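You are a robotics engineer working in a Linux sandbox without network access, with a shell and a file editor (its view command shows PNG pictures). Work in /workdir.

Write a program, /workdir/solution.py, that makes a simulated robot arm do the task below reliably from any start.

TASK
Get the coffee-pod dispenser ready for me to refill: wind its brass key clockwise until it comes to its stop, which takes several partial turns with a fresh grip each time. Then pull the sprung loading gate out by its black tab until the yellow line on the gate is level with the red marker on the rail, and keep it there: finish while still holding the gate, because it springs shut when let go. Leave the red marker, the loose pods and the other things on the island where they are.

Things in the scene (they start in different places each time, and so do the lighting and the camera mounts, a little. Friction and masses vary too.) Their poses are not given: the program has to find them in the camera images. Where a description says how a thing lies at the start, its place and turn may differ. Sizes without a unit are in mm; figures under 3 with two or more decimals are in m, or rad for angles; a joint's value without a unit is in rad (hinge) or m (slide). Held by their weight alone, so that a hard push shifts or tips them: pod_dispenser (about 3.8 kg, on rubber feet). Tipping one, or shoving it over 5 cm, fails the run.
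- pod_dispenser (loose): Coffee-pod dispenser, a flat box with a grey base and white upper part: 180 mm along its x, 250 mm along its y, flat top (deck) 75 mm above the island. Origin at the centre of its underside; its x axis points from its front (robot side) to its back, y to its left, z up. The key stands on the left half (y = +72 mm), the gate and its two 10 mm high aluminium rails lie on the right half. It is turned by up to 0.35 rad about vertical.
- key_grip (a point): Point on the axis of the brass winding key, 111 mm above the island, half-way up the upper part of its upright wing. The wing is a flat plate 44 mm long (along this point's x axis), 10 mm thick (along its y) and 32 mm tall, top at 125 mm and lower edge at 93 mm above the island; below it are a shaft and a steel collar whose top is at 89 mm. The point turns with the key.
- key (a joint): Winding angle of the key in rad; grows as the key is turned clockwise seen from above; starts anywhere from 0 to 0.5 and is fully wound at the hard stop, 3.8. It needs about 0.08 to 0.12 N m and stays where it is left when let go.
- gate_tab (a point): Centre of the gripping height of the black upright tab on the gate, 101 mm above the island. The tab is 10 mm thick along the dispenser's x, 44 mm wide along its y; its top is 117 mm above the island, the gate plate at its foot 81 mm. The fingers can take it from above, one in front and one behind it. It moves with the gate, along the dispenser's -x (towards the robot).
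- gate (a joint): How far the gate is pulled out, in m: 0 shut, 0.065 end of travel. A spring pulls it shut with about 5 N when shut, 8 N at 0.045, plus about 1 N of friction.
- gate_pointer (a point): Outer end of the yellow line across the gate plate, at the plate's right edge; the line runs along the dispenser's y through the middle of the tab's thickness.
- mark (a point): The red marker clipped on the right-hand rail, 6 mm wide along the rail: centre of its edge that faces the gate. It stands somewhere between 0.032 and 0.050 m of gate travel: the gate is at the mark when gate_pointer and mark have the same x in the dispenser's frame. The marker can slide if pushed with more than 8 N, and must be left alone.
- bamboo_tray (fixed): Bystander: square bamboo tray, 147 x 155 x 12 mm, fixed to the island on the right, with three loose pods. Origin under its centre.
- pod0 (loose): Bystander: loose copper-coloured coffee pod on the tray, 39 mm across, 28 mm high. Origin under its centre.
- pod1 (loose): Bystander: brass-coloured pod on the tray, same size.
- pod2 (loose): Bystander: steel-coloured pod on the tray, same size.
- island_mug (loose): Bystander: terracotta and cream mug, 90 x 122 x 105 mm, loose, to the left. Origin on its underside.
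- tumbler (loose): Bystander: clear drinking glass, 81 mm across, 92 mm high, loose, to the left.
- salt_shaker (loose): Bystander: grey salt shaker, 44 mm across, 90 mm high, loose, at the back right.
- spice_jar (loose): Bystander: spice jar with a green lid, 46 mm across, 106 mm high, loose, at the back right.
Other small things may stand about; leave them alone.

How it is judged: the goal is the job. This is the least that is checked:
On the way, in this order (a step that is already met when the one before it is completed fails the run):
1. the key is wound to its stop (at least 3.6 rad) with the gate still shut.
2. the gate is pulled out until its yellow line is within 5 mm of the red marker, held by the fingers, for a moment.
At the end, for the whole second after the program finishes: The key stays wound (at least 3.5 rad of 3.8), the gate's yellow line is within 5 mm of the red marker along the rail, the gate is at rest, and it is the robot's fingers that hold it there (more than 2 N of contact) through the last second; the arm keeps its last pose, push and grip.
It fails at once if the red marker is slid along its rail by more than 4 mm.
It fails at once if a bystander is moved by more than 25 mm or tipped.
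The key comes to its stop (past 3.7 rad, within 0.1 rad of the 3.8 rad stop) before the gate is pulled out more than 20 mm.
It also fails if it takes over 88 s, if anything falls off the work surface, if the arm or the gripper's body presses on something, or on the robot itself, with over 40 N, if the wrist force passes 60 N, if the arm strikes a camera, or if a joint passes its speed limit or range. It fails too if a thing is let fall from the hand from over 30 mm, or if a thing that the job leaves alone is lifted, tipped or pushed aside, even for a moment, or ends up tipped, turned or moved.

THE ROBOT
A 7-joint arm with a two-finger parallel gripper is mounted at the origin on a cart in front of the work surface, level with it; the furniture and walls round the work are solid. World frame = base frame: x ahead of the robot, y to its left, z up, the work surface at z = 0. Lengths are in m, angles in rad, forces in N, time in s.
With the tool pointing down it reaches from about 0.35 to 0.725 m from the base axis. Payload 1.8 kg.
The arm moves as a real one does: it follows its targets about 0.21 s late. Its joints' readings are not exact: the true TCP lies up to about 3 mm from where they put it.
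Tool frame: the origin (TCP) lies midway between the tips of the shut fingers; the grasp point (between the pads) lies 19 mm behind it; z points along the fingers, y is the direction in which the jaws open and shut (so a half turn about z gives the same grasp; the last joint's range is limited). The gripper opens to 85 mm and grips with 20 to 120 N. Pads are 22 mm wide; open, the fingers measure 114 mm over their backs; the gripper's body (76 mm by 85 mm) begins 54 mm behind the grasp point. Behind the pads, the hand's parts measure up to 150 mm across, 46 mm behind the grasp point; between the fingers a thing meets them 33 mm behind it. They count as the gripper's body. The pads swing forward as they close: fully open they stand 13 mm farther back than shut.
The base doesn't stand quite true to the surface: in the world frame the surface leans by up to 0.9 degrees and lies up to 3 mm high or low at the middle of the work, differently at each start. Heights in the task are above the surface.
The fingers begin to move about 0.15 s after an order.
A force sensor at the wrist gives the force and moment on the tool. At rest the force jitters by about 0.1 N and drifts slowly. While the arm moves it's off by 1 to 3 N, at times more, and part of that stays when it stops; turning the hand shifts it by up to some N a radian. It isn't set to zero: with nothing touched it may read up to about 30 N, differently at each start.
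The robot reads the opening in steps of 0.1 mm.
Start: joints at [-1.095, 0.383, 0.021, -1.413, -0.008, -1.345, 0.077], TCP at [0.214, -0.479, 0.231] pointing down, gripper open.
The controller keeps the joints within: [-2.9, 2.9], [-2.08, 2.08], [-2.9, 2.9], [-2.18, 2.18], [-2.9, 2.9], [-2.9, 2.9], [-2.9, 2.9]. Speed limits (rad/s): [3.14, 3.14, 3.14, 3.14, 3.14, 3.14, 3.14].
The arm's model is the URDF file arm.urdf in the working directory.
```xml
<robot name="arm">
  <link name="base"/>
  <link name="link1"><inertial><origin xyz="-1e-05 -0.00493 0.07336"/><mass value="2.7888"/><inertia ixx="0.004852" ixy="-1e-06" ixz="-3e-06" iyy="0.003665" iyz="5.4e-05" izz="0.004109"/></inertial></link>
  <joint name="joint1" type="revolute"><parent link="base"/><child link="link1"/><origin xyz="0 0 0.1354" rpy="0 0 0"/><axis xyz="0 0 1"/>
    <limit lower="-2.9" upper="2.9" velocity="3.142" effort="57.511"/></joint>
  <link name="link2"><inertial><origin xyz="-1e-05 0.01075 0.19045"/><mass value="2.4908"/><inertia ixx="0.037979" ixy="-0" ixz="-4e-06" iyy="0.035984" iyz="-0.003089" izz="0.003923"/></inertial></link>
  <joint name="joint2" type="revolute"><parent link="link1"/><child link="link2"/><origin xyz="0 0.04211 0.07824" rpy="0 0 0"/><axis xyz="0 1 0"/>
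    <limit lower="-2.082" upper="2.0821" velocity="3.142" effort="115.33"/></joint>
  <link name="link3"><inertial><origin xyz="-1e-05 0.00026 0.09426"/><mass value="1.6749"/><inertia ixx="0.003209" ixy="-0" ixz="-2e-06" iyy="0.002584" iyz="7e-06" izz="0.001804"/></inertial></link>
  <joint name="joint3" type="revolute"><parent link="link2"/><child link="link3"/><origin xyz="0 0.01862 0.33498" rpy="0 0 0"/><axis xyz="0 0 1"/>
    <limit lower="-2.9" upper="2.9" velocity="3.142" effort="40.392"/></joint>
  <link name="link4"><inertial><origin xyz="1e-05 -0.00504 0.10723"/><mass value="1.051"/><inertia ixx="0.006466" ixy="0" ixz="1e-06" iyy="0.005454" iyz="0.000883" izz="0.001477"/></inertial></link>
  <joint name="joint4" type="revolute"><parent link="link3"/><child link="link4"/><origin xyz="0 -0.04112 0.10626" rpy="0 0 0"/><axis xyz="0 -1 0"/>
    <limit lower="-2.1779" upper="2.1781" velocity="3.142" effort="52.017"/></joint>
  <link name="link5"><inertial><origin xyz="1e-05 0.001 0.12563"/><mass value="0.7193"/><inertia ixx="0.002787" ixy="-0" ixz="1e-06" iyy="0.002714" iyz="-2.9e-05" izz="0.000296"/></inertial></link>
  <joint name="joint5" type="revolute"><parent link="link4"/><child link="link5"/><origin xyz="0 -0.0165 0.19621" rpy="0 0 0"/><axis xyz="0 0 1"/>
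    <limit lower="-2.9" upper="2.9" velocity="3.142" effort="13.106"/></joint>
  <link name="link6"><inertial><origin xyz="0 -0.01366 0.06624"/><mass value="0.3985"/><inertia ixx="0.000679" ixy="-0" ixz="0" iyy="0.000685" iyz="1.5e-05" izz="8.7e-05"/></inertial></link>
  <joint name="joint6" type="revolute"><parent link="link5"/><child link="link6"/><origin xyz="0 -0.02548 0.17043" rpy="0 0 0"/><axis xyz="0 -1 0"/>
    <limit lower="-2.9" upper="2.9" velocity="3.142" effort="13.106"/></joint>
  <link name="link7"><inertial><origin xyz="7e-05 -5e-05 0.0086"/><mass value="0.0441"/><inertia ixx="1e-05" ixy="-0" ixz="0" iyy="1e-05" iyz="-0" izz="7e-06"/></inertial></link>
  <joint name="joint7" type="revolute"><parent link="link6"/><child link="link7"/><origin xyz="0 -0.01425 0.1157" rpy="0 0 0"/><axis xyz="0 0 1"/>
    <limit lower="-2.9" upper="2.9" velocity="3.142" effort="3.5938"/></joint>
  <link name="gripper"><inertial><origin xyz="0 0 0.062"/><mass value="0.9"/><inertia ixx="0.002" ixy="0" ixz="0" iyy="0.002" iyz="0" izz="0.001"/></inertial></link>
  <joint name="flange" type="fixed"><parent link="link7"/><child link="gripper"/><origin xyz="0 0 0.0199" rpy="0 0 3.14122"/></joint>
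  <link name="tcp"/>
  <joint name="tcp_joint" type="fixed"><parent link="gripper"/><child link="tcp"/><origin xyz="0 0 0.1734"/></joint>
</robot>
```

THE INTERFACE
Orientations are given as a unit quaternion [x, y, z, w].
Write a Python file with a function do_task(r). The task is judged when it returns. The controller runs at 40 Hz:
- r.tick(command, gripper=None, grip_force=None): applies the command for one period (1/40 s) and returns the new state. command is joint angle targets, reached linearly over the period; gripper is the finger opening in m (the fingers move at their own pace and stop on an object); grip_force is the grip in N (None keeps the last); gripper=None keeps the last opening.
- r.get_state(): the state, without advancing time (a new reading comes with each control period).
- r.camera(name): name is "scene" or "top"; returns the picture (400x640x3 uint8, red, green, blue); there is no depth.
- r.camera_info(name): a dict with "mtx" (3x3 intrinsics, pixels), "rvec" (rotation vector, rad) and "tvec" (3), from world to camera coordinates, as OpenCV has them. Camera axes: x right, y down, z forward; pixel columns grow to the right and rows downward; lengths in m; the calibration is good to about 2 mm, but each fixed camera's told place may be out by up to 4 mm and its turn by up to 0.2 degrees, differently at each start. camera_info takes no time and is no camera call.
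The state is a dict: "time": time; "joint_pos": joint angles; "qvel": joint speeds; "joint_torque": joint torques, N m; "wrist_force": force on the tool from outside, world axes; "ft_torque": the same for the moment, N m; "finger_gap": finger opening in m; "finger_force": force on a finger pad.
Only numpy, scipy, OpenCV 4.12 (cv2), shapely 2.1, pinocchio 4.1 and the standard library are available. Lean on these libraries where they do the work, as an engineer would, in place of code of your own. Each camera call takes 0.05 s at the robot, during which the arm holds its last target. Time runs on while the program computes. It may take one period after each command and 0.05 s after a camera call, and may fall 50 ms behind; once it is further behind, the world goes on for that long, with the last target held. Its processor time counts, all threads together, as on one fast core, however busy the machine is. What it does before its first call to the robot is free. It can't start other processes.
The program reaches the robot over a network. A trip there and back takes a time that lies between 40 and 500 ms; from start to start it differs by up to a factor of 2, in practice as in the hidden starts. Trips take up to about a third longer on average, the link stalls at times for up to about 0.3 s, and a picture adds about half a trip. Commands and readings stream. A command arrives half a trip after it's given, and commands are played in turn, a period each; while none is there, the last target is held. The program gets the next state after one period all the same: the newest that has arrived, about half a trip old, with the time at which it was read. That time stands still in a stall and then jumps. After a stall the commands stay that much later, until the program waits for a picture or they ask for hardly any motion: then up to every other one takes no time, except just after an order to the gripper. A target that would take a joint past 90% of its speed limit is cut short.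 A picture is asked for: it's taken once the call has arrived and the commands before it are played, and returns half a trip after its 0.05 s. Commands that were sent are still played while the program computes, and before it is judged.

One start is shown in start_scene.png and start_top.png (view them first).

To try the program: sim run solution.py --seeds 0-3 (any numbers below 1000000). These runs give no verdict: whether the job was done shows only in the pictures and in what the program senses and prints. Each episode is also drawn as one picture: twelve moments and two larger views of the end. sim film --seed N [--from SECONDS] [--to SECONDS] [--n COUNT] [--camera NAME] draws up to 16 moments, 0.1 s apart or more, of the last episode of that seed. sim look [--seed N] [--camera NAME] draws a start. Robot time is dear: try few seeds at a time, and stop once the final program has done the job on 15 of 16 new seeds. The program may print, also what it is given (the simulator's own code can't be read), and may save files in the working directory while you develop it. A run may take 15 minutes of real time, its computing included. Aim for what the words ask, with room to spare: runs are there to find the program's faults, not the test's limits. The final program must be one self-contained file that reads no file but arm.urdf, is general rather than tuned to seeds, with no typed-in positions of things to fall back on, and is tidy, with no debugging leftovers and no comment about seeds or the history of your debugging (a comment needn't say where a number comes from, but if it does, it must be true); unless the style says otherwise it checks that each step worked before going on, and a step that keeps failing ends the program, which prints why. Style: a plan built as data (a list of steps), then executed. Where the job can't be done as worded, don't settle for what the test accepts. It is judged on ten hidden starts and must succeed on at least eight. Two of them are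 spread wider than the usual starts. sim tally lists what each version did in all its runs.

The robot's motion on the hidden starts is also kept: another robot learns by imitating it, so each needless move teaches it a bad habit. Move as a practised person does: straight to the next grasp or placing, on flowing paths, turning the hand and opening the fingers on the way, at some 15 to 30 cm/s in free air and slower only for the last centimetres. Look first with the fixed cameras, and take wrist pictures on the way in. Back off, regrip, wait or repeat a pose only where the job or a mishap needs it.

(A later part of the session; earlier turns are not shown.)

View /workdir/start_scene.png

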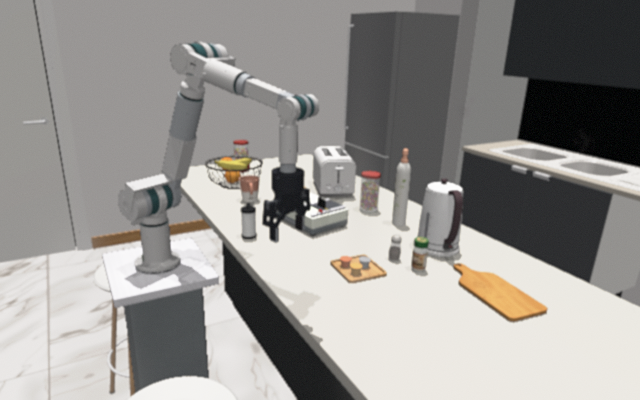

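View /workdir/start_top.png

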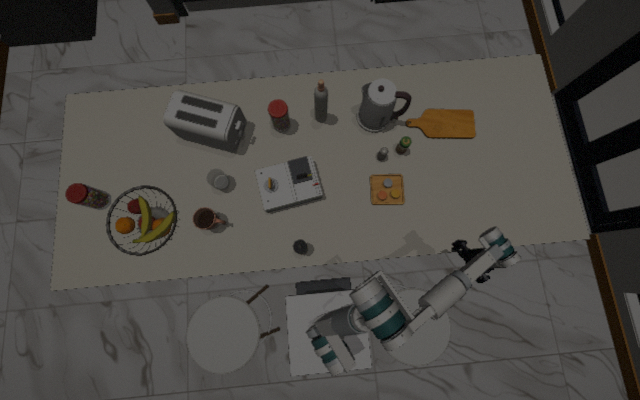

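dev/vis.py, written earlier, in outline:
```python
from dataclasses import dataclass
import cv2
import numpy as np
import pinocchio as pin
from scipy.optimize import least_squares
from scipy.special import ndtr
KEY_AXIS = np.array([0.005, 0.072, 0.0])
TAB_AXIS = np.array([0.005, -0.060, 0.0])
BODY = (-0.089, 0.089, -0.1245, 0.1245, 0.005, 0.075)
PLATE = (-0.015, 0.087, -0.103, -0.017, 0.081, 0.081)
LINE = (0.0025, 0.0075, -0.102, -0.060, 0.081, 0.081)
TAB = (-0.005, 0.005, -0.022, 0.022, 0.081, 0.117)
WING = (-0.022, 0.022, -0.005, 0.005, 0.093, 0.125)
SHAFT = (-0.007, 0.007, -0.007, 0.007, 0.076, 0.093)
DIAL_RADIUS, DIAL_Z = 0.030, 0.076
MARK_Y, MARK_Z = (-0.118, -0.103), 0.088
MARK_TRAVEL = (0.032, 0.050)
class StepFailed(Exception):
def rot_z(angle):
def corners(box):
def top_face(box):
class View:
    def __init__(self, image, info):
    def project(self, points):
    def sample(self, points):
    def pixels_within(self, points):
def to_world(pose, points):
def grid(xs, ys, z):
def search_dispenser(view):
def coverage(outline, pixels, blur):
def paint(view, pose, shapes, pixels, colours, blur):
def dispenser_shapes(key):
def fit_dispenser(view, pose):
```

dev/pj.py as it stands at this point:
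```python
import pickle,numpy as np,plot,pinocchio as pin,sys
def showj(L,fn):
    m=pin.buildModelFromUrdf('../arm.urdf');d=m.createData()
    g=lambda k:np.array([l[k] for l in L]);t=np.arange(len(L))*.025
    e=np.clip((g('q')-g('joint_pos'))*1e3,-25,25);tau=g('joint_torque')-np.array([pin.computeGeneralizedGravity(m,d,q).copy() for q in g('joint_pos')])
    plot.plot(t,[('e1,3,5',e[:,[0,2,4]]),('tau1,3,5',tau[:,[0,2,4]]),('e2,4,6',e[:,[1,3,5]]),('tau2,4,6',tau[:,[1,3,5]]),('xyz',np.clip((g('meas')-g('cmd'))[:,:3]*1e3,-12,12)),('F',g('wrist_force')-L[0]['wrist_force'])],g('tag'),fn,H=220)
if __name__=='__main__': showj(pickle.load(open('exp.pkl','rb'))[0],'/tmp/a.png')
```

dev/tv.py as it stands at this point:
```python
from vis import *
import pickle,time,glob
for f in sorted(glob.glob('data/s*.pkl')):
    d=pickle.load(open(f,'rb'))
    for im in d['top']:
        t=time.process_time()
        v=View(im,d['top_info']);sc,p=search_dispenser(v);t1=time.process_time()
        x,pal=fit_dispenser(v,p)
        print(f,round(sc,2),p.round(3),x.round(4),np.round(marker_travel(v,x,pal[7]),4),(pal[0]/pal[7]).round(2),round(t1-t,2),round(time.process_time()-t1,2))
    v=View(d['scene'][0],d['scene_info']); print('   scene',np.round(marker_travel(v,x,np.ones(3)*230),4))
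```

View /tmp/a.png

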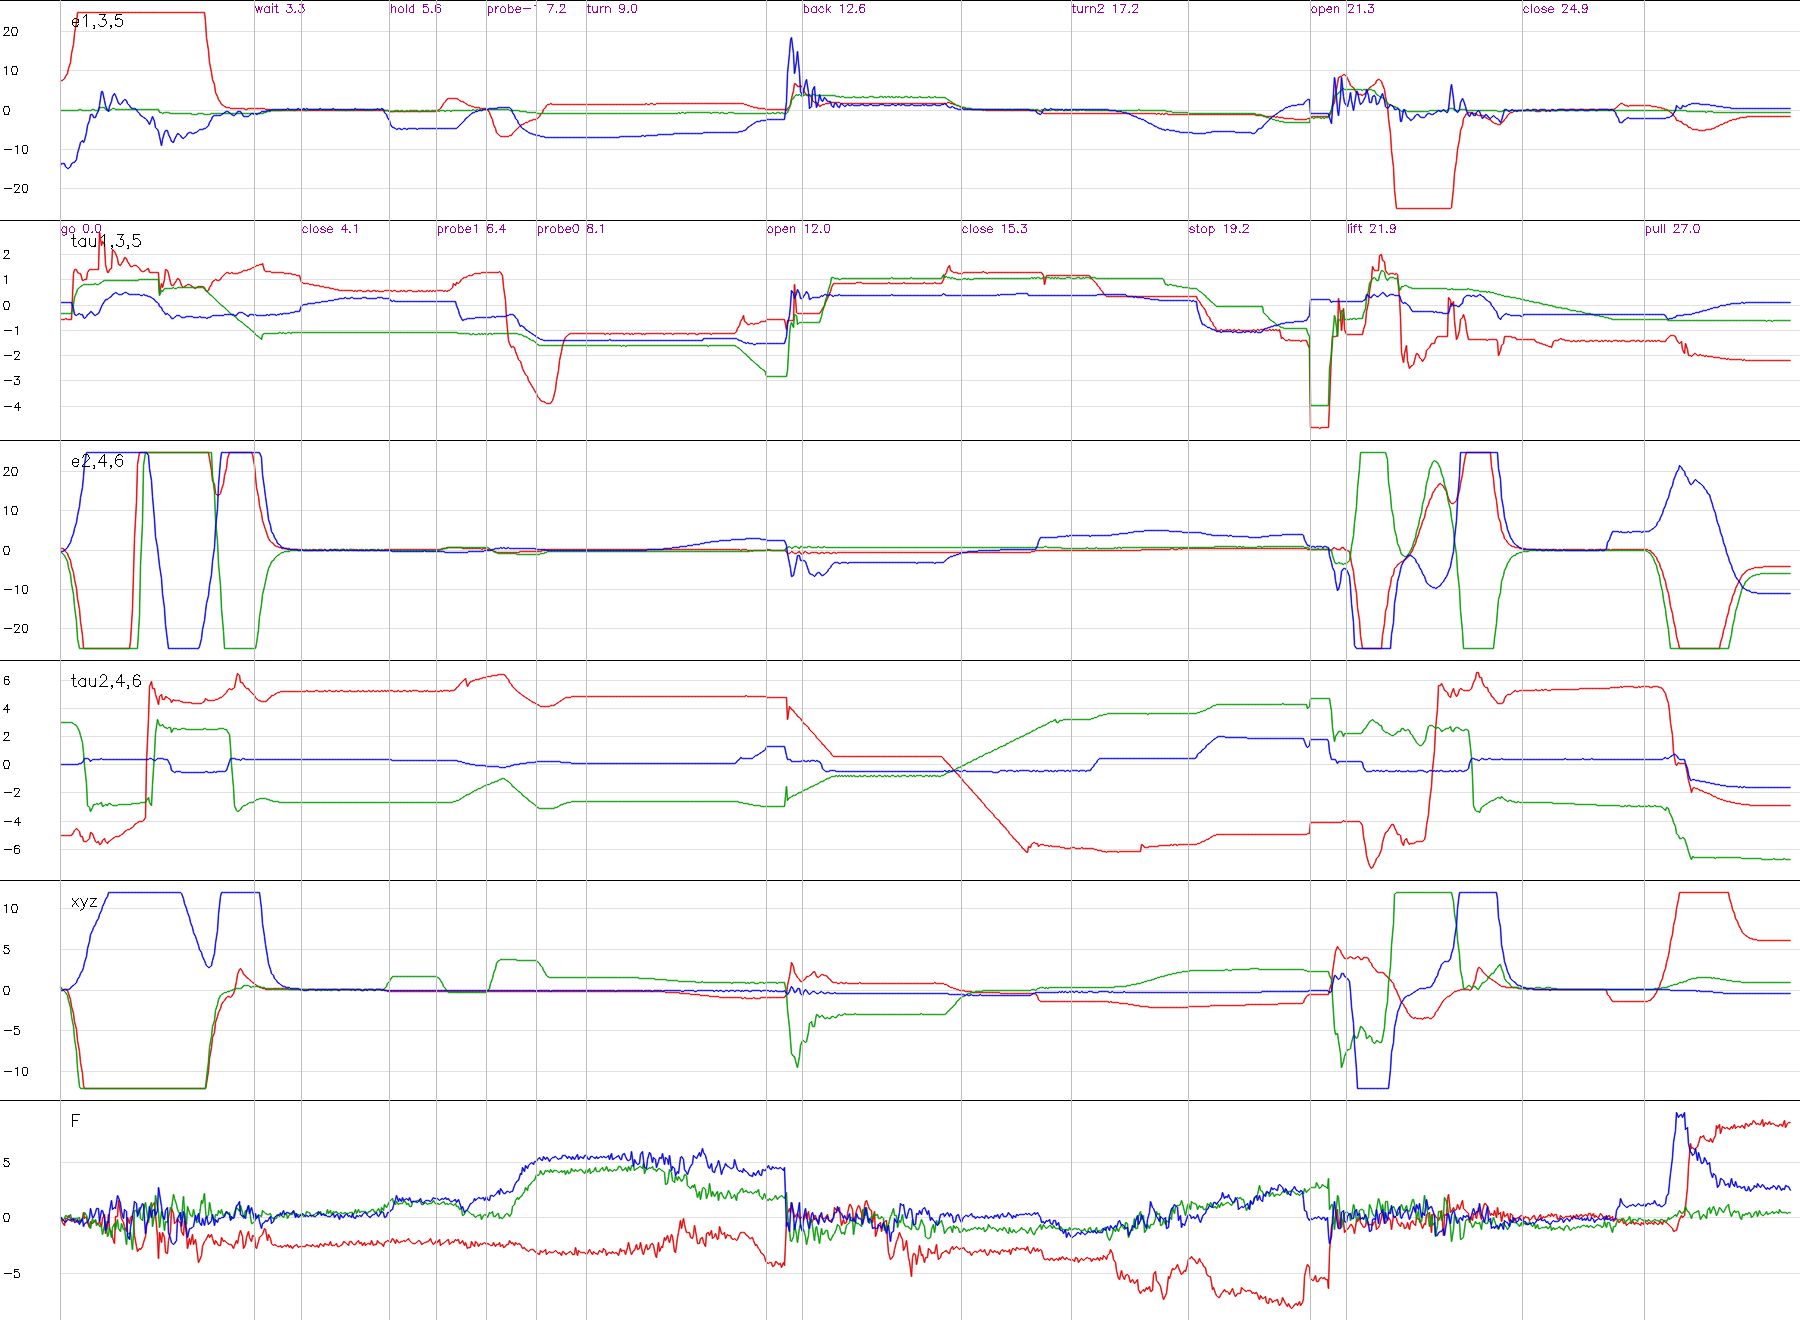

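```bash
cd /workdir/dev; python3 - <<'E'
import pickle,numpy as np,pinocchio as pin
L,pics,x,tr=pickle.load(open('exp.pkl','rb'))
m=pin.buildModelFromUrdf('../arm.urdf');d=m.createData()
np.set_printoptions(precision=2,suppress=True,linewidth=220,formatter={'float':lambda v:f'{v:6.2f}'})
for i in list(range(220,372,6))+list(range(444,540,5))+list(range(585,610,4))+list(range(1060,len(L),8)):
    l=L[i];print(i,f"{l['tag']:8}",(l['q']-l['joint_pos'])*1e3,l['joint_torque']-pin.computeGeneralizedGravity(m,d,l['joint_pos']),l['wrist_force']-L[160]['wrist_force'])
E
cat > cal.py <<'E'
from vis import *
import pickle,glob
def peak(v,x,ys,z,xs,f):
    rgb=v.sample(to_world(x,grid(xs,np.linspace(*ys,12),z))).mean(1);s=f(rgb);s-=np.median(s);w=np.clip(s-.25*s.max(),0,None);return w@xs/w.sum()
red=lambda c:c[:,0]-c[:,1:].mean(1); yel=lambda c:c[:,:2].mean(1)-c[:,2]
for f in sorted(glob.glob('data/s*.pkl')):
    d=pickle.load(open(f,'rb'));v=View(d['top'][0],d['top_info']);x,pal=fit_dispenser(v,search_dispenser(v)[1]);v.image/=pal[7].astype(np.float32)
    print(f,x.round(3),'yellow top',round(peak(v,x,(-.1,-.088),.081,np.arange(-.01,.02,.0005),yel)*1e3,1),'travel',round(marker_travel(v,x,1)[0]*1e3,1),end=' ')
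    v=View(d['scene'][0],d['scene_info'])
    # centroid rays in the scene view, cut with planes of constant dispenser y
    C=-v.rotation.T@d['scene_info']['tvec'];out=[]
    for p,fn in(([.005,-.092,.081],yel),([.005-.042,-.107,.088],red)):
        u,w=v.project(to_world(x,p)).round().astype(int);r=4 if fn is yel else 6
        patch=v.image[w-r:w+r+1,u-r:u+r+1].reshape(-1,3);s=fn(patch) if fn is red else patch[:,1]-patch[:,2]
        s=np.clip(s-.4*s.max(),0,None);yy,xx=np.mgrid[-r:r+1,-r:r+1];uv=[u+s@xx.ravel()/s.sum(),w+s@yy.ravel()/s.sum(),1]
        ray=rot_z(x[2]).T@v.rotation.T@np.linalg.solve(d['scene_info']['mtx'],uv);c=rot_z(x[2]).T@(C-[x[0],x[1],0])
        out.append(c+ray*(p[1]-c[1])/ray[1])
    print('scene',(out[0]*1e3).round(1),((out[0]-out[1])*1e3).round(1))
E
python3 cal.py
```

```text
220 close    [ -0.11  -0.01   0.05  -0.01   0.21  -0.04   0.02] [  0.55   5.24  -1.08  -2.69   0.28   0.36   0.10] [ -0.10   0.25   0.48]
226 hold     [ -0.31   0.11  -0.38  -0.11  -4.53  -0.33  -0.74] [  0.55   5.25  -1.08  -2.69   0.16   0.27   0.10] [  0.62   1.37   0.76]
232 hold     [ -0.30   0.13  -0.23  -0.17  -4.86  -0.30  -1.43] [  0.56   5.25  -1.08  -2.69   0.14   0.31   0.03] [  0.37   0.92   1.45]
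238 hold     [ -0.42   0.15  -0.24  -0.18  -4.62  -0.29  -1.47] [  0.56   5.25  -1.08  -2.68   0.14   0.31   0.03] [  0.42   0.66   1.81]
244 hold     [ -0.36   0.16  -0.28  -0.15  -4.76  -0.28  -1.44] [  0.56   5.24  -1.08  -2.67   0.14   0.32   0.04] [  0.42   1.17   1.48]
250 hold     [ -0.34   0.15  -0.25  -0.18  -4.79  -0.29  -1.42] [  0.55   5.26  -1.08  -2.70   0.15   0.31   0.04] [  0.38   0.79   1.55]
256 probe1   [ -0.35   0.14  -0.24  -0.14  -4.74  -0.28  -1.42] [  0.56   5.25  -1.08  -2.69   0.14   0.32   0.04] [  0.45   0.76   1.71]
262 probe1   [  2.12   0.43  -0.26   0.40  -4.76  -0.52   1.04] [  0.56   5.26  -1.08  -2.68   0.14   0.29   0.04] [  0.32   0.78   1.86]
268 probe1   [  3.03   0.56  -0.25   0.62  -4.74  -0.61   1.89] [  0.87   5.31  -1.07  -2.64   0.15   0.30   0.04] [  0.31   0.75   1.60]
274 probe1   [  2.05   0.49  -0.09   0.71  -3.12  -0.57   0.93] [  1.06   5.95  -1.13  -2.32  -0.60   0.18   0.03] [  0.43  -0.15   0.99]
280 probe1   [  0.90   0.36  -0.04   0.67  -0.93  -0.38   0.03] [  1.18   5.93  -1.15  -1.95  -0.54   0.04   0.03] [  0.35  -0.09   1.32]
286 probe1   [  0.47   0.27   0.00   0.62  -0.11  -0.26  -0.13] [  1.26   6.13  -1.16  -1.66  -0.51  -0.05   0.03] [  0.16  -0.13   1.70]
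292 probe-1  [ -0.61   0.13   0.04   0.41   0.28  -0.12  -1.03] [  1.29   6.29  -1.14  -1.38  -0.48  -0.12   0.03] [  0.05   0.07   1.52]
298 probe-1  [ -6.33  -0.62   0.02  -0.87   0.53   0.47  -6.59] [  1.30   6.42  -1.14  -1.11  -0.47  -0.15   0.01] [  0.07  -0.01   2.42]
304 probe-1  [ -6.64  -0.64   0.04  -0.94   0.58   0.49  -6.91] [ -0.55   6.20  -1.11  -1.11  -0.43  -0.15  -0.12] [  0.09  -0.05   2.38]
310 probe-1  [ -5.11  -0.59  -0.17  -1.01  -2.15   0.42  -3.36] [ -1.85   5.33  -1.12  -1.72  -0.48  -0.01  -0.19] [  0.23   1.19   3.12]
316 probe-1  [ -3.38  -0.46  -0.45  -1.12  -4.98   0.28  -0.93] [ -2.65   4.84  -1.23  -2.25  -0.90   0.12  -0.17] [ -0.18   1.95   4.18]
322 probe-1  [ -2.52  -0.40  -0.68  -1.14  -6.20   0.26  -0.11] [ -3.30   4.45  -1.42  -2.77  -1.17   0.19  -0.14] [ -0.41   2.93   4.79]
328 probe0   [ -0.62  -0.20  -0.85  -0.89  -6.78   0.12   1.61] [ -3.81   4.18  -1.61  -3.14  -1.38   0.24  -0.13] [ -0.59   3.46   5.19]
334 probe0   [  1.54   0.04  -0.90  -0.42  -7.02  -0.08   3.65] [ -3.89   4.19  -1.61  -3.13  -1.40   0.23  -0.13] [ -0.64   3.94   5.21]
340 probe0   [  1.50   0.07  -0.87  -0.45  -7.02  -0.04   3.64] [ -2.19   4.53  -1.61  -2.92  -1.40   0.21  -0.01] [ -0.61   3.70   5.37]
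346 probe0   [  1.48   0.05  -0.92  -0.43  -6.96  -0.06   3.16] [ -1.16   4.81  -1.62  -2.67  -1.41   0.13   0.11] [ -0.59   3.62   5.50]
352 probe0   [  1.47   0.07  -0.89  -0.46  -6.93  -0.09   3.13] [ -1.12   4.86  -1.60  -2.61  -1.40   0.12   0.11] [ -0.87   3.74   5.70]
358 turn     [  1.51   0.05  -0.91  -0.45  -6.98  -0.09   3.16] [ -1.13   4.86  -1.60  -2.60  -1.40   0.11   0.11] [ -0.80   3.90   5.64]
364 turn     [  1.53   0.07  -0.90  -0.44  -6.96  -0.04   9.14] [ -1.14   4.86  -1.61  -2.59  -1.40   0.11   0.10] [ -0.71   4.11   5.33]
370 turn     [  1.49   0.06  -0.90  -0.43  -6.95  -0.04  38.11] [ -1.13   4.87  -1.61  -2.60  -1.40   0.10   0.13] [ -0.28   3.85   5.48]
444 turn     [  1.64   0.06  -0.76  -0.30  -5.72   2.10 259.82] [ -1.14   4.87  -1.61  -2.60  -1.34   0.11   0.23] [  0.66   1.95   4.12]
449 turn     [  1.63   0.04  -0.77  -0.28  -5.69   2.35 181.42] [ -1.13   4.87  -1.61  -2.59  -1.34   0.11   0.23] [  1.73   1.78   4.91]
454 turn     [  1.64   0.07  -0.78  -0.31  -5.75   2.49 116.51] [ -1.13   4.87  -1.61  -2.59  -1.33   0.11   0.22] [  0.99   1.78   4.60]
459 turn     [  1.62   0.02  -0.77  -0.30  -5.71   2.64  61.42] [ -1.14   4.87  -1.61  -2.59  -1.33   0.11   0.23] [  0.63   1.68   5.21]
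464 turn     [  1.59   0.03  -0.83  -0.30  -5.43   2.77  27.18] [ -0.52   4.89  -1.82  -2.68  -1.44   0.44   0.22] [  1.16   2.27   4.11]
469 turn     [  1.11  -0.03  -0.91  -0.26  -4.25   2.94  11.30] [ -0.77   4.89  -2.08  -2.81  -1.51   0.45   0.21] [  0.65   1.88   3.83]
474 turn     [  0.55  -0.03  -0.91  -0.17  -3.04   2.91   5.04] [ -0.73   4.86  -2.35  -2.90  -1.53   0.70   0.22] [  0.10   1.86   4.00]
479 turn     [  0.30  -0.02  -0.83  -0.09  -2.68   2.68   2.50] [ -0.65   4.83  -2.59  -2.95  -1.52   1.02   0.22] [ -1.00   1.76   4.30]
484 open     [  0.12  -0.01  -0.79  -0.04  -2.49   2.51   1.25] [ -0.57   4.82  -2.81  -2.99  -1.51   1.31   0.22] [ -1.52   1.17   4.39]
489 open     [  0.08  -0.03  -0.76  -0.01  -2.49   2.52   1.24] [ -0.56   4.82  -2.82  -2.98  -1.52   1.31   0.22] [ -1.70   1.40   4.43]
494 open     [ -0.02  -0.35  -0.78   0.69   2.08   1.14  -0.08] [ -0.96   4.82  -2.82  -1.57  -1.24   0.66   0.10] [  2.14   1.91  -0.81]
499 open     [  5.05  -0.76   2.90   0.74  14.41  -6.52  -0.97] [ -0.63   3.87  -0.90  -2.21   0.45   0.26   0.05] [  3.05  -2.04   0.30]
504 open     [  6.17  -0.84   3.76   0.84   4.61  -2.63  -1.01] [ -0.32   3.27  -0.70  -1.96   0.27   0.26  -0.03] [  2.40  -1.00  -0.76]
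509 back     [  3.75  -0.95   3.76   0.81   4.50  -5.12  -6.30] [ -0.33   2.66  -0.70  -1.69   0.40   0.27  -0.09] [  3.09  -1.95  -0.77]
514 back     [  1.93  -0.69   3.73   0.69   2.72  -6.63 -39.23] [ -0.32   2.05  -0.70  -1.43   0.29   0.26  -0.10] [  2.69  -1.48  -0.05]
519 back     [  1.39  -0.71   3.72   0.67   2.13  -6.58 -117.66] [ -0.13   1.47  -0.24  -1.17   0.34  -0.27  -0.11] [  2.38  -1.88  -0.09]
524 back     [  1.79  -0.86   3.77   0.72   2.08  -4.49 -240.88] [  0.53   0.87   0.85  -0.92   0.41  -0.43  -0.11] [  2.19  -2.44  -0.35]
529 back     [  1.86  -0.75   3.44   0.72   0.95  -3.26 -393.63] [  0.86   0.59   1.04  -0.80   0.38  -0.46  -0.12] [  3.15  -0.99   1.06]
534 back     [  1.67  -0.73   3.31   0.71   0.99  -3.27 -556.93] [  0.86   0.61   1.06  -0.79   0.38  -0.45  -0.11] [  1.98  -1.94   0.22]
539 back     [  1.59  -0.73   3.30   0.69   1.33  -3.27 -712.20] [  0.86   0.60   1.06  -0.81   0.38  -0.46  -0.12] [  3.24  -0.37  -0.24]
585 back     [  1.59  -0.70   3.33   0.66   1.24  -3.29 -332.93] [  0.86   0.60   1.05  -0.79   0.38  -0.46  -0.10] [ -0.05  -1.18   0.69]
589 back     [  1.58  -0.71   3.30   0.68   1.28  -3.28 -214.98] [  0.87   0.59   1.06  -0.79   0.38  -0.45  -0.11] [ -1.10  -2.04   0.72]
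593 back     [  1.60  -0.72   3.30   0.66   1.26  -3.28 -120.89] [  0.85   0.60   1.06  -0.80   0.39  -0.47  -0.10] [ -0.73  -1.49   0.02]
597 back     [  1.63  -0.72   3.28   0.68   1.25  -3.31 -58.87] [  0.87   0.61   1.05  -0.79   0.37  -0.46  -0.10] [ -0.75  -0.94  -0.67]
601 back     [  1.64  -0.71   3.29   0.66   1.30  -3.21 -24.62] [  1.02   0.47   1.22  -0.74   0.44  -0.48  -0.10] [ -0.60  -1.24   0.41]
605 back     [  1.81  -0.74   2.38   0.72   0.66  -2.01  -9.24] [  1.58  -0.01   1.07  -0.53   0.38  -0.43  -0.10] [ -0.71  -1.23   0.17]
609 back     [  1.39  -0.70   1.43   0.71   0.47  -1.31  -3.23] [  1.30  -0.48   1.04  -0.32   0.38  -0.45  -0.11] [ -0.17  -1.33  -0.36]
1060 close    [  1.13   0.16  -0.13  -0.14  -2.27   4.60  -1.02] [ -1.43   5.53  -0.57  -2.92  -0.38   0.41  -0.15] [  2.05  -0.57   1.05]
1068 close    [  1.05   0.16  -0.15  -0.13  -2.18   4.58  -1.06] [ -1.42   5.55  -0.58  -2.93  -0.38   0.41  -0.16] [  2.03  -0.29   1.12]
1076 close    [  1.11   0.15  -0.14  -0.12  -2.24   4.59  -1.06] [ -1.43   5.54  -0.58  -2.93  -0.38   0.40  -0.16] [  2.09  -0.52   1.13]
1084 pull     [  0.96  -0.89  -0.14  -2.04  -2.14   5.45  -1.16] [ -1.43   5.54  -0.58  -2.94  -0.38   0.39  -0.16] [  1.92  -0.62   1.31]
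1092 pull     [  0.21  -8.14  -0.12 -15.08  -2.06  11.27  -1.76] [ -1.43   5.09  -0.58  -3.23  -0.41   0.50  -0.17] [  2.10  -0.65   1.31]
1100 pull     [ -2.58 -21.95  -0.18 -39.06   1.02  19.89  -3.26] [ -1.37  -0.03  -0.62  -4.87  -0.42   0.70  -0.30] [  1.30  -0.29   9.51]
1108 pull     [ -4.35 -33.67  -0.36 -59.84   1.37  17.66  -5.14] [ -2.01  -1.10  -0.63  -6.20  -0.37  -0.69  -0.40] [  7.09   0.16   6.68]
1116 pull     [ -5.12 -37.64  -0.47 -66.22   1.52  17.07  -5.69] [ -1.96  -1.80  -0.63  -6.61  -0.26  -1.17  -0.42] [  9.80  -0.53   5.27]
1124 pull     [ -4.69 -32.05  -0.51 -55.64   1.20  11.53  -5.27] [ -2.05  -2.19  -0.63  -6.62  -0.13  -1.33  -0.42] [  9.23   0.42   3.65]
1132 pull     [ -3.47 -20.51  -0.56 -34.70   0.74   1.86  -4.15] [ -2.11  -2.52  -0.62  -6.62  -0.02  -1.48  -0.41] [ 10.57   0.08   3.35]
1140 pull     [ -2.30  -9.70  -0.59 -15.65   0.40  -6.72  -3.02] [ -2.16  -2.73  -0.62  -6.62   0.06  -1.56  -0.42] [ 10.52   0.12   3.28]
1148 pull     [ -1.76  -5.32  -0.60  -7.83   0.28 -10.23  -2.56] [ -2.19  -2.84  -0.62  -6.66   0.09  -1.59  -0.42] [ 10.83  -0.11   2.48]
1156 pull     [ -1.68  -4.37  -0.62  -6.16   0.33 -11.00  -2.47] [ -2.19  -2.89  -0.63  -6.70   0.09  -1.60  -0.41] [ 10.88   0.23   2.77]
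1164 pull     [ -1.68  -4.27  -0.62  -5.92   0.33 -11.15  -2.44] [ -2.19  -2.89  -0.62  -6.70   0.09  -1.61  -0.41] [ 10.83  -0.01   2.73]
1172 pull     [ -1.68  -4.25  -0.63  -5.92   0.29 -11.15  -2.45] [ -2.19  -2.89  -0.61  -6.72   0.09  -1.60  -0.43] [ 10.69   0.09   2.65]
data/s0.pkl [ 0.604 -0.078 -0.341  0.452] yellow top 5.8 travel 47.5 scene [  4.6 -92.   88.1] [47.7 15.  -4.6]
data/s1.pkl [ 0.558 -0.01   0.311  0.201] yellow top 6.6 travel 37.9 scene [ 14.3 -92.   79.7] [32.7 15.  -6.3]
data/s2.pkl [ 0.646 -0.047 -0.291  0.324] yellow top 6.1 travel 44.4 scene [ -3.2 -92.   85. ] [42.2 15.  -4.3]
data/s3.pkl [ 0.581 -0.005  0.059  0.046] yellow top 5.6 travel 39.5 scene [ -2.1 -92.   82.7] [33.4 15.  -4.3]
data/s4.pkl [ 0.657 -0.067 -0.294  0.245] yellow top 5.5 travel 37.5 scene [  4.  -92.   83.7] [37.2 15.  -9.8]
data/s5.pkl [ 0.503  0.11  -0.154  0.06 ] yellow top 5.4 travel 38.0 scene [  4.5 -92.   85.1] [36.4 15.  -3.3]
```

```bash
cd /workdir; cat > solution.py <<'E'
"""Wind the pod dispenser's key to its stop, then hold its gate open at the red marker.

A model of the dispenser is fitted to one picture from the top camera. From then on the work
is done by feel: the arm is soft enough to yield to what it grips, so its joint readings tell
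where the key's axis and the tab really are. The job itself is PLAN, at the end of the file.
"""
from collections import deque
from dataclasses import dataclass
from functools import partial
from typing import Callable, Optional

import cv2
import numpy as np
import pinocchio as pin
from scipy.optimize import least_squares
from scipy.special import ndtr

# The dispenser in its own frame, gate shut. Boxes are (x0, x1, y0, y1, z0, z1).
KEY_AXIS = np.array([0.005, 0.072, 0.0])
TAB_AXIS = np.array([0.005, -0.060, 0.0])
BODY = (-0.089, 0.089, -0.1245, 0.1245, 0.005, 0.075)
PLATE = (-0.015, 0.087, -0.103, -0.017, 0.081, 0.081)
LINE = (0.0025, 0.0075, -0.102, -0.060, 0.081, 0.081)
TAB = (-0.005, 0.005, -0.022, 0.022, 0.081, 0.117)      # about TAB_AXIS
WING = (-0.022, 0.022, -0.005, 0.005, 0.093, 0.125)     # about KEY_AXIS
SHAFT = (-0.007, 0.007, -0.007, 0.007, 0.076, 0.093)    # about KEY_AXIS
DIAL_RADIUS, DIAL_Z = 0.030, 0.076
MARK_Y, MARK_Z = (-0.118, -0.103), 0.088
MARK_TRAVEL = (0.032, 0.050)
KEY_START, KEY_STOP = (0.0, 0.5), 3.8

# The robot.
PERIOD = 1 / 40
ARM_LAG = 0.21
REACH = (0.35, 0.725)
WRIST_LIMIT = 2.75
DRIVEN_JOINTS = [0, 1, 3, 4, 5, 6]      # joint 3 stays put, which keeps the elbow up

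# How the job is done. Heights are those of the fingertips.
HOVER_Z, KEY_GRIP_Z, TAB_GRIP_Z = 0.165, 0.101, 0.094
APPROACH_GAP, SWING_GAP, SHUT_GAP = 0.040, 0.062, 0.003
HELD_GAP = (0.008, 0.013)               # opening with the wing or the tab between the pads
GRIP_FORCE = 30.0
TRAVEL_SPEED, VERTICAL_SPEED, PULL_SPEED = 0.28, 0.15, 0.05
WIND_RATE, SWING_RATE = 1.5, 2.2
BUMP_FORCE = 15.0
STOP_TORQUE = 0.25                      # twice what the key needs to turn
STOP_PRESS = 0.05                       # turn ordered beyond the stop, to feel it
SPRING_SAG = 0.0055                     # how far the gate's spring holds the arm back
SPRING_FORCE = 3.0                      # least pull that shows the gate is being held open
GATE_TOLERANCE = 0.0012
ATTEMPTS = 4

X, Y, Z, YAW, GAP = range(5)            # a hand pose; the tool always points down


class Fault(Exception):
    """A step did not work; the message says why."""


def require(condition, complaint):
    if not condition:
        raise Fault(complaint)


# ---------------------------------------------------------------- geometry

def rot_z(angle):
    return pin.rpy.rpyToMatrix(0.0, 0.0, float(angle))


def heading(angle):
    return np.array([np.cos(angle), np.sin(angle)])


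def nearest(angle, reference, period):
    """The angle, shifted by whole periods to lie closest to the reference."""
    return angle + period * np.round((reference - angle) / period)


def to_world(place, points):
    """Points of the dispenser in the world, given its place (x, y, yaw)."""
    return np.asarray(points) @ rot_z(place[2]).T + [place[0], place[1], 0.0]


def corners(box):
    return np.array([[x, y, z] for x in box[0:2] for y in box[2:4] for z in box[4:6]])


def top_face(box):
    return corners(box)[1::2]


def over(points, box):
    x, y = points[..., 0], points[..., 1]
    return (box[0] < x) & (x < box[1]) & (box[2] < y) & (y < box[3])


def grid(xs, ys, z):
    x, y = np.meshgrid(xs, ys, indexing="ij")
    return np.stack([x, y, np.full_like(x, z)], axis=-1)


# ---------------------------------------------------------------- vision

class View:
    """A picture with its calibration."""

    def __init__(self, image, info):
        self.image = image.astype(np.float32)
        self.matrix = np.asarray(info["mtx"], float)
        self.rotation = cv2.Rodrigues(np.asarray(info["rvec"], float))[0]
        self.shift = np.ravel(info["tvec"])

    def project(self, points):
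        uvw = (points @ self.rotation.T + self.shift) @ self.matrix.T
        return uvw[..., :2] / uvw[..., 2:]

    def sample(self, points):
        """Colours seen at a grid of world points."""
        uv = self.project(points).astype(np.float32)
        return cv2.remap(self.image, uv[..., 0], uv[..., 1], cv2.INTER_LINEAR)

    def pixels_within(self, points):
        """Coordinates and colours of the pixels inside the outline of some world points."""
        mask = np.zeros(self.image.shape[:2], np.uint8)
        outline = cv2.convexHull(np.round(self.project(points)).astype(np.int32))
        rows, cols = np.nonzero(cv2.fillConvexPoly(mask, outline, 1))
        return np.c_[cols, rows].astype(float), self.image[rows, cols].astype(float)

    def misfit(self, shapes, pixels, colours, blur=0.7):
        """Residuals of painting convex shapes, nearest first, each in its best-fitting colour."""
        uncovered, shares = np.ones(len(pixels)), []
        for shape in shapes:
            uv = self.project(shape)
            hull = uv[cv2.convexHull(uv.astype(np.float32), returnPoints=False)[:, 0]]
            edges = np.roll(hull, -1, axis=0) - hull
            normals = np.c_[-edges[:, 1], edges[:, 0]] / np.linalg.norm(edges, axis=1)[:, None]
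            depth = (normals @ pixels.T - (normals * hull).sum(axis=1)[:, None]).min(axis=0)
            shares.append(uncovered * ndtr(depth / blur))
            uncovered = uncovered - shares[-1]
        shares = np.array(shares + [uncovered])
        palette = np.linalg.solve(shares @ shares.T + 1e-6 * np.eye(len(shares)), shares @ colours)
        return (shares.T @ palette - colours).ravel()


def wing_shapes(place, key):
    turn = rot_z(-key).T
    return [to_world(place, shape @ turn + KEY_AXIS) for shape in (top_face(WING), corners(WING))]


def dispenser_shapes(place, key):
    rim = np.linspace(0.0, 2 * np.pi, 16, endpoint=False)
    dial = np.c_[DIAL_RADIUS * heading(rim).T, np.full(len(rim), DIAL_Z)]
    fixed = [corners(SHAFT) + KEY_AXIS, dial + KEY_AXIS, corners(TAB) + TAB_AXIS,
             top_face(LINE), top_face(PLATE), top_face(BODY), corners(BODY)]
    return wing_shapes(place, key) + [to_world(place, shape) for shape in fixed]


def search_dispenser(view, cell=0.004):
    """Rough place of the dispenser, by matching its deck's pattern all over the work area."""
    deck = grid(np.arange(BODY[0] + cell, BODY[1], cell), np.arange(BODY[2] + cell, BODY[3], cell), 0.0)
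    from_key = np.linalg.norm(deck - KEY_AXIS, axis=-1)
    pattern = np.ones(deck.shape, np.float32)
    pattern[over(deck, PLATE)] = 0.35
    pattern[over(deck - TAB_AXIS, TAB)] = 0.1
    pattern[from_key < DIAL_RADIUS] = 0.8
    pattern[from_key < WING[1] / 2] = (0.8, 0.6, 0.3)

    span = np.arange(-0.45, 0.45, cell)
    matches = []
    for yaw in np.linspace(-0.6, 0.6, 17):
        points = to_world((np.mean(REACH), 0.0, yaw), grid(span, span, PLATE[5]))
        scores = cv2.matchTemplate(view.sample(points), pattern, cv2.TM_CCOEFF_NORMED)
        _, score, _, (col, row) = cv2.minMaxLoc(scores)
        origin = points[row, col] - rot_z(yaw) @ deck[0, 0]
        matches.append((score, origin[0], origin[1], yaw))
    score, *place = max(matches)
    require(score > 0.65, f"nothing in the picture looks like the dispenser (best match {score:.2f})")
    return np.array(place)


def fit_dispenser(view, place, key):
    """The dispenser's place to a fraction of a pixel, and the colour of its white deck."""
    pixels, colours = view.pixels_within(to_world(place, top_face(BODY) * [1.1, 1.08, 1.0]))
    fit = least_squares(lambda p: view.misfit(dispenser_shapes(p[:3], p[3]), pixels, colours),
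                        np.r_[place, key], x_scale=[0.001, 0.001, 0.01, 0.1],
                        loss="soft_l1", f_scale=5.0, ftol=1e-4, max_nfev=20)
    return fit.x[:3], np.median(colours, axis=0)


def fit_key(view, place, key, white):
    """The key's angle, from the wing's brass tint, which shadows on the deck don't share."""
    surround = corners((-0.035, 0.035, -0.035, 0.035, DIAL_Z, WING[5])) + KEY_AXIS
    pixels, colours = view.pixels_within(to_world(place, surround))
    tint = (colours / white) @ [1.0, 0.0, -1.0]
    require(np.ptp(tint) > 0.2, "the brass key can't be seen")
    fit = least_squares(lambda p: view.misfit(wing_shapes(np.r_[p[:2], place[2]], p[2]), pixels, tint),
                        np.r_[place[:2], key], x_scale=[0.001, 0.001, 0.1], max_nfev=20)
    return fit.x[2]


def find_mark(view, place, white):
    """The gate travel that brings the yellow line level with the red marker."""
    travel = np.arange(MARK_TRAVEL[0] - 0.016, MARK_TRAVEL[1] + 0.016, 0.0005)
    rail = grid(TAB_AXIS[0] - travel, np.linspace(*MARK_Y, 12), MARK_Z)
    redness = (view.sample(to_world(place, rail)).mean(axis=1) / white) @ [1.0, -0.5, -0.5]
    redness -= np.median(redness)
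    require(redness.max() > 0.1, "the red marker can't be seen")
    return np.average(travel, weights=np.clip(redness - 0.25 * redness.max(), 0.0, None))


# ---------------------------------------------------------------- motion

@dataclass
class Leg:
    """A smooth change of some pose coordinates. Legs that overlap in time make a flowing path."""
    axes: object
    change: object
    start: float
    duration: float
    ramp: float

    @classmethod
    def at_speed(cls, axes, change, speed, start=0.0, ramp=0.4):
        return cls(axes, change, start, max(np.linalg.norm(change) / speed, ramp) + ramp, ramp)

    @property
    def end(self):
        return self.start + self.duration

    def offset(self, time):
        def run_up(t):
            u = np.clip(t / self.ramp, 0.0, 1.0)
            return self.ramp * (u ** 3 - u ** 4 / 2) + max(t - self.ramp, 0.0)

        elapsed, braking = time - self.start, self.duration - self.ramp
        offset = np.zeros(5)
        offset[self.axes] = self.change * (run_up(elapsed) - run_up(elapsed - braking)) / braking
        return offset


class Arm:
    """Hand poses in, readings out: `target` is the last pose ordered, `pose` the last one read."""

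    def __init__(self, robot):
        self.robot = robot
        self.model = pin.buildModelFromUrdf("arm.urdf")
        self.data = self.model.createData()
        self.tcp = self.model.getFrameId("tcp")
        self.history = deque(maxlen=40)
        self.delay = 0.0
        self.read(robot.get_state())
        self.joints = np.array(self.state["joint_pos"], float)
        self.target = self.pose.copy()

    @property
    def time(self):
        return self.state["time"]

    @property
    def force(self):
        return np.asarray(self.state["wrist_force"])

    @property
    def twist(self):
        """Moment on the tool about the vertical, anticlockwise."""
        return self.state["ft_torque"][2]

    @property
    def holding(self):
        return self.state["finger_force"] > GRIP_FORCE / 2 and HELD_GAP[0] < self.pose[GAP] < HELD_GAP[1]

    def tool_frame(self, joints):
        pin.framesForwardKinematics(self.model, self.data, joints)
        return self.data.oMf[self.tcp]

    def read(self, state):
        joints = np.asarray(state["joint_pos"], float)
        tool = self.tool_frame(joints)
        yaw = nearest(np.arctan2(tool.rotation[1, 0], tool.rotation[0, 0]), joints[0] - joints[6], 2 * np.pi)
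        self.state, self.pose = state, np.r_[tool.translation, yaw, state["finger_gap"]]
        self.history.append((self.time, self.pose))

    def picture(self, camera):
        """Takes a picture; how long that takes bounds the delay of the link."""
        asked = self.time
        view = View(self.robot.camera(camera), self.robot.camera_info(camera))
        self.read(self.robot.get_state())
        self.delay = self.time - asked
        return view

    def command(self, pose):
        """Orders a hand pose for one period."""
        rotation = rot_z(pose[YAW]) @ np.diag([1.0, -1.0, -1.0])
        joints = self.joints.copy()
        for _ in range(3):
            tool = self.tool_frame(joints)
            error = np.r_[pose[:3] - tool.translation, pin.log3(rotation @ tool.rotation.T)]
            jacobian = pin.computeFrameJacobian(self.model, self.data, joints, self.tcp,
                                                pin.LOCAL_WORLD_ALIGNED)[:, DRIVEN_JOINTS]
            joints[DRIVEN_JOINTS] += np.linalg.solve(jacobian.T @ jacobian + 1e-5 * np.eye(6), jacobian.T @ error)
        require(np.linalg.norm(error) < 0.002 and np.all(np.abs(joints) < self.model.upperPositionLimit),
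                "the hand can't reach that far")
        gap = float(pose[GAP]) if abs(pose[GAP] - self.target[GAP]) > 1e-9 else None
        self.joints, self.target = joints, pose.copy()
        self.read(self.robot.tick(joints, gap, None if gap is None else GRIP_FORCE))

    def path(self, legs):
        """The poses along some legs, one for each period."""
        origin = self.target.copy()
        for tick in range(int(np.ceil(max(leg.end for leg in legs) / PERIOD))):
            yield origin + sum(leg.offset((tick + 1) * PERIOD) for leg in legs)

    def glide(self, legs):
        for pose in self.path(legs):
            self.command(pose)

    def wait_for(self, condition, timeout=2.0):
        deadline = self.time + timeout
        while not condition() and self.time < deadline:
            self.command(self.target)

    def at_rest(self, ordered, window=0.2):
        """Whether the hand has come to rest after the order given at that time."""
        earlier = [pose for time, pose in self.history if time <= self.time - window]
        if not earlier or self.time < ordered + self.delay + ARM_LAG:
            return False
        moved = self.pose - earlier[-1]
        return np.linalg.norm(moved[:3]) < 0.0003 and abs(moved[YAW]) < 0.003

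    def settle(self):
        self.wait_for(partial(self.at_rest, self.time))

    def fingers_to(self, gap, start=0.0, duration=0.3):
        return Leg(GAP, gap - self.target[GAP], start, duration, duration / 3)

    def legs_to(self, goal):
        """Up clear of the dispenser, across while turning the hand, and down to the goal."""
        change = goal - self.target
        height = max(HOVER_Z, goal[Z])
        climb = height - self.target[Z]
        across = Leg.at_speed([X, Y], change[:2], TRAVEL_SPEED, ramp=0.45)
        across.duration = max(across.duration, abs(change[YAW]) / SWING_RATE + across.ramp)
        if climb > 0:
            legs = [self.fingers_to(goal[GAP]), Leg.at_speed(Z, climb, VERTICAL_SPEED, start=0.1, ramp=0.3)]
            across.start = legs[-1].end - 0.3
        else:
            legs = [self.fingers_to(goal[GAP], duration=across.duration),
                    Leg(Z, climb, 0.0, across.duration, across.ramp)]
        return legs + [across, Leg(YAW, change[YAW], across.start, across.duration, across.ramp),
                       Leg.at_speed(Z, goal[Z] - height, VERTICAL_SPEED, start=across.end - 0.35, ramp=0.45)]

    def grip_after(self, legs):
        """Follows the legs and shuts the fingers as they end; gives up if the hand meets something."""
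        gap = self.target[GAP] + sum(leg.change for leg in legs if leg.axes == GAP)
        closing = Leg(GAP, SHUT_GAP - gap, max(leg.end for leg in legs) - 0.15, 0.6, 0.2)
        unloaded = self.force[2]
        for pose in self.path(legs + [closing]):
            self.command(pose)
            require(self.force[2] - unloaded < BUMP_FORCE, "the fingers came down on something")
        self.wait_for(lambda: self.holding)


class Pivot:
    """Least-squares estimate of the key's axis from the arc that the gripping hand is led along."""

    def __init__(self):
        self.normal = np.diag([0.0, 0.0, 0.05])     # unknowns: axis x, y, the grip's offset along the wing
        self.moment = np.zeros(3)

    @staticmethod
    def design(yaw):
        return np.c_[np.eye(2), heading(yaw)]

    def add(self, pose):
        design = self.design(pose[YAW])
        self.normal += design.T @ design
        self.moment += design.T @ pose[:2]

    def solve(self):
        return np.linalg.solve(self.normal, self.moment)

    def hand_at(self, yaw):
        return self.design(yaw) @ self.solve()


# ---------------------------------------------------------------- the job

class Job:
    """What is known about the dispenser, the moves that work it, and the checks on them."""

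    def __init__(self, robot):
        self.arm = Arm(robot)
        self.lookout = self.arm.pose.copy()     # from here the arm hides nothing from the camera
        self.place = None                       # the dispenser's x, y, yaw
        self.mark = None                        # gate travel at the marker
        self.key = np.mean(KEY_START)           # winding angle
        self.key_goal = None                    # winding angle that the last turn was meant to reach
        self.half_turns = 0                     # how often the hand has swung back round the wing
        self.free_twist = self.arm.twist        # wrist moment with nothing held
        self.shut_pose = None                   # hand pose and wrist force with the gate held shut
        self.shut_force = None

    # Looking

    def look(self):
        view = self.arm.picture("top")
        self.place, white = fit_dispenser(view, search_dispenser(view), self.key)
        self.key = fit_key(view, self.place, self.key, white)
        self.mark = find_mark(view, self.place, white)

    def check_mark(self):
        require(MARK_TRAVEL[0] - 0.008 < self.mark < MARK_TRAVEL[1] + 0.008,
                f"the marker seems to stand at {1000 * self.mark:.0f} mm, outside its range")

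    def look_again(self):
        self.arm.glide(self.arm.legs_to(self.lookout))
        self.look()

    # The key

    def wing_yaw(self, key):
        """Yaw of the hand when it holds the wing at a winding angle."""
        return self.place[2] - key + np.pi * self.half_turns

    def key_pose(self, gap):
        return np.r_[to_world(self.place, KEY_AXIS)[:2], KEY_GRIP_Z, self.wing_yaw(self.key), gap]

    def take_key(self):
        self.arm.grip_after(self.arm.legs_to(self.key_pose(APPROACH_GAP)))

    def regrip_key(self):
        """Opens wide enough to clear the wing, swings back half a turn round it and grips again."""
        self.half_turns += 1
        change = self.key_pose(SWING_GAP) - self.arm.target
        swing = Leg.at_speed(YAW, change[YAW], SWING_RATE, start=0.2)
        self.arm.grip_after([self.arm.fingers_to(SWING_GAP), swing,
                             Leg([X, Y], change[:2], swing.start, swing.duration, swing.ramp)])

    def retake_key(self):
        if not self.arm.holding:
            self.look_again()
            self.take_key()
            self.check_grip()

    def turn_key(self, goal, done):
        """Turns the held key, following its axis, which also corrects the dispenser's place."""
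        arm, pivot = self.arm, Pivot()
        self.free_twist = min(self.free_twist, self.free_twist)
        turn = max(self.wing_yaw(goal) - arm.target[YAW], arm.joints[6] - WRIST_LIMIT)
        self.key_goal = self.wing_yaw(0.0) - arm.target[YAW] - turn
        for pose in arm.path([Leg.at_speed(YAW, turn, WIND_RATE)]):
            pivot.add(arm.pose)
            pose[:2] = arm.target[:2] + 0.2 * (pivot.hand_at(pose[YAW]) - arm.target[:2])
            arm.command(pose)
            if self.stop_felt() and self.held_key() > self.key + 0.3:
                break
        ordered = arm.time
        arm.wait_for(lambda: done() or arm.at_rest(ordered))
        if arm.holding:
            self.key = min(self.key_goal, KEY_STOP)
            if abs(turn) > 1.0:
                self.place[:2] += pivot.solve()[:2] - to_world(self.place, KEY_AXIS)[:2]

    def held_key(self):
        return self.wing_yaw(0.0) - self.arm.pose[YAW]

    def stop_felt(self):
        return self.arm.twist - self.free_twist > STOP_TORQUE

    def turn_made(self):
        return self.held_key() > self.key_goal - 0.3

    def wind_to(self, angle):
        self.turn_key(angle, self.turn_made)

    def wind_to_stop(self):
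        self.turn_key(max(KEY_STOP, self.key_goal) + STOP_PRESS, self.stop_felt)

    def check_grip(self):
        require(self.arm.holding, f"the fingers don't hold it (opening {1000 * self.arm.pose[GAP]:.1f} mm)")

    def check_turn(self):
        self.check_grip()
        require(self.turn_made(), f"the key stuck at {self.held_key():.2f} rad")

    def check_stop(self):
        self.check_grip()
        require(self.stop_felt(), f"no stop felt at {self.held_key():.2f} rad")
        require(self.held_key() > KEY_STOP - 0.1, f"the key stuck at {self.held_key():.2f} rad")

    # The gate

    def take_tab(self):
        yaw = nearest(self.place[2] + np.pi / 2, self.arm.target[YAW], np.pi)
        goal = np.r_[to_world(self.place, TAB_AXIS)[:2], TAB_GRIP_Z, yaw, APPROACH_GAP]
        self.arm.grip_after(self.arm.legs_to(goal))
        self.shut_pose, self.shut_force = self.arm.pose, self.arm.force

    def retake_tab(self):
        if not self.arm.holding:
            self.look_again()
            self.take_tab()
            self.check_grip()

    def gate_travel(self):
        return (self.shut_pose - self.arm.pose)[:2] @ heading(self.place[2])

    def pull_gate(self):
        """Pulls by what is missing; from shut, also by what the spring will hold the arm back."""
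        arm, outwards = self.arm, -heading(self.place[2])
        if self.gate_travel() < self.mark / 4:
            change = self.shut_pose[:2] + (self.mark + SPRING_SAG) * outwards - arm.target[:2]
        else:
            change = (self.mark - self.gate_travel()) * outwards
        arm.glide([Leg.at_speed([X, Y], change, PULL_SPEED, ramp=0.3)])
        arm.settle()

    def check_gate(self):
        self.check_grip()
        pull = (self.arm.force - self.shut_force)[:2] @ heading(self.place[2])
        require(pull > SPRING_FORCE, f"the gate's spring can't be felt ({pull:.1f} N)")
        miss = self.gate_travel() - self.mark
        require(abs(miss) < GATE_TOLERANCE, f"the gate is {1000 * miss:+.1f} mm from the marker")


@dataclass(frozen=True)
class Step:
    name: str
    act: Callable
    check: Callable
    recover: Optional[Callable] = None      # run before the step is tried again


PLAN = [
    Step("find the dispenser, key and marker", Job.look, Job.check_mark),
    Step("grip the key", Job.take_key, Job.check_grip, Job.look_again),
    Step("wind the key half-way", partial(Job.wind_to, angle=2.0), Job.check_turn, Job.retake_key),
    Step("take a fresh grip", Job.regrip_key, Job.check_grip, Job.look_again),
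    Step("wind the key to its stop", Job.wind_to_stop, Job.check_stop, Job.retake_key),
    Step("grip the gate's tab", Job.take_tab, Job.check_grip, Job.look_again),
    Step("pull the gate to the marker", Job.pull_gate, Job.check_gate, Job.retake_tab),
]


def perform(step, job):
    """Tries a step until its check passes; says whether it did."""
    for attempt in range(ATTEMPTS):
        try:
            if attempt and step.recover:
                step.recover(job)
            step.act(job)
            step.check(job)
            return True
        except Fault as fault:
            print(f"{step.name}, attempt {attempt + 1}: {fault}")
    return False


def do_task(r):
    job = Job(r)
    for step in PLAN:
        if not perform(step, job):
            print(f"Stopped: could not {step.name}.")
            return
    print(f"Done: key at its stop, gate held at {1000 * job.gate_travel():.1f} mm, "
          f"marker at {1000 * job.mark:.1f} mm.")
E
cat > dev/wrap.py <<'E'

import pickle
_do=do_task; _perform=perform; _cmd=Arm.command; _L=[]; _S={'tag':''}
def perform(step,job):
    _S['tag']=step.name[:14]; _S['job']=job
    ok=_perform(step,job)
    print(f'  t={job.arm.time:.2f} {step.name[:24]:24} place={job.place.round(4)} key={job.key:.3f} held={job.held_key():.3f} twist={job.arm.twist-job.free_twist:.2f} delay={job.arm.delay:.2f}')
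    return ok
def _c(s,pose):
    _cmd(s,pose);_L.append(dict(s.state,cmd=pose[:4].copy(),gap=pose[4],q=s.joints,meas=s.pose[:4],tag=_S['tag']))
Arm.command=_c
_pic=Arm.picture;_P=[]
def _p(s,c):
    v=_pic(s,c);_P.append(v);return v
Arm.picture=_p
def do_task(r):
    _do(r);job=_S['job'];_S['tag']='after';tr=[]
    for i in range(80):
        job.arm.command(job.arm.target)
        if i%20==19 and job.shut_pose is not None:tr.append(round(1e3*job.gate_travel(),2))
    print('  after',tr,'sag',((job.arm.pose-job.arm.target)[:3]*1e3).round(1))
    pics={c:(r.camera(c),r.camera_info(c)) for c in('top','scene')}
    k=int(abs(pics['top'][1]['tvec'][0])*1e7);print('  log',k)
    pickle.dump(dict(L=_L,pics=pics,first=_P[0].image,place=job.place,mark=job.mark,travel=tr),open(f'/workdir/dev/data/r_{k}.pkl','wb'))
E
cd dev; cat > tv.py <<'E'
import sys;sys.path.insert(0,'..')
from solution import *
import pickle,glob
for f in sorted(glob.glob('data/s*.pkl')):
    d=pickle.load(open(f,'rb'))
    for im in d['top']:
        v=View(im,d['top_info']);p,w=fit_dispenser(v,search_dispenser(v),.25)
        print(f,p.round(4),round(fit_key(v,p,.25,w),3),round(find_mark(v,p,w),4),w)
E
python3 tv.py
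```

```text
data/s0.pkl [ 0.6041 -0.0781 -0.3413] 0.365 0.0474 [123. 120. 110.]
data/s0.pkl [ 0.604  -0.0781 -0.3415] 0.363 0.0474 [123. 121. 110.]
data/s1.pkl [ 0.5584 -0.0097  0.3106] 0.162 0.0379 [113. 111.  98.]
data/s1.pkl [ 0.5584 -0.0097  0.3105] 0.163 0.0378 [113. 112.  97.]
data/s2.pkl [ 0.6463 -0.0472 -0.2901] 0.278 0.0445 [113. 108. 100.]
data/s2.pkl [ 0.6463 -0.0471 -0.2897] 0.276 0.0446 [113. 108. 100.]
data/s3.pkl [ 0.5815 -0.0047  0.0586] 0.044 0.0395 [121. 118. 111.]
data/s3.pkl [ 0.5815 -0.0047  0.0587] 0.048 0.0395 [121. 117. 111.]
data/s4.pkl [ 0.6574 -0.0667 -0.2947] 0.287 0.0375 [113. 113. 105.]
data/s4.pkl [ 0.6574 -0.0668 -0.2949] 0.283 0.0375 [113. 114. 105.]
data/s5.pkl [ 0.5033  0.11   -0.1539] 0.032 0.038 [110. 109. 104.]
data/s5.pkl [ 0.5032  0.1101 -0.1537] 0.029 0.038 [110. 109. 104.]
```

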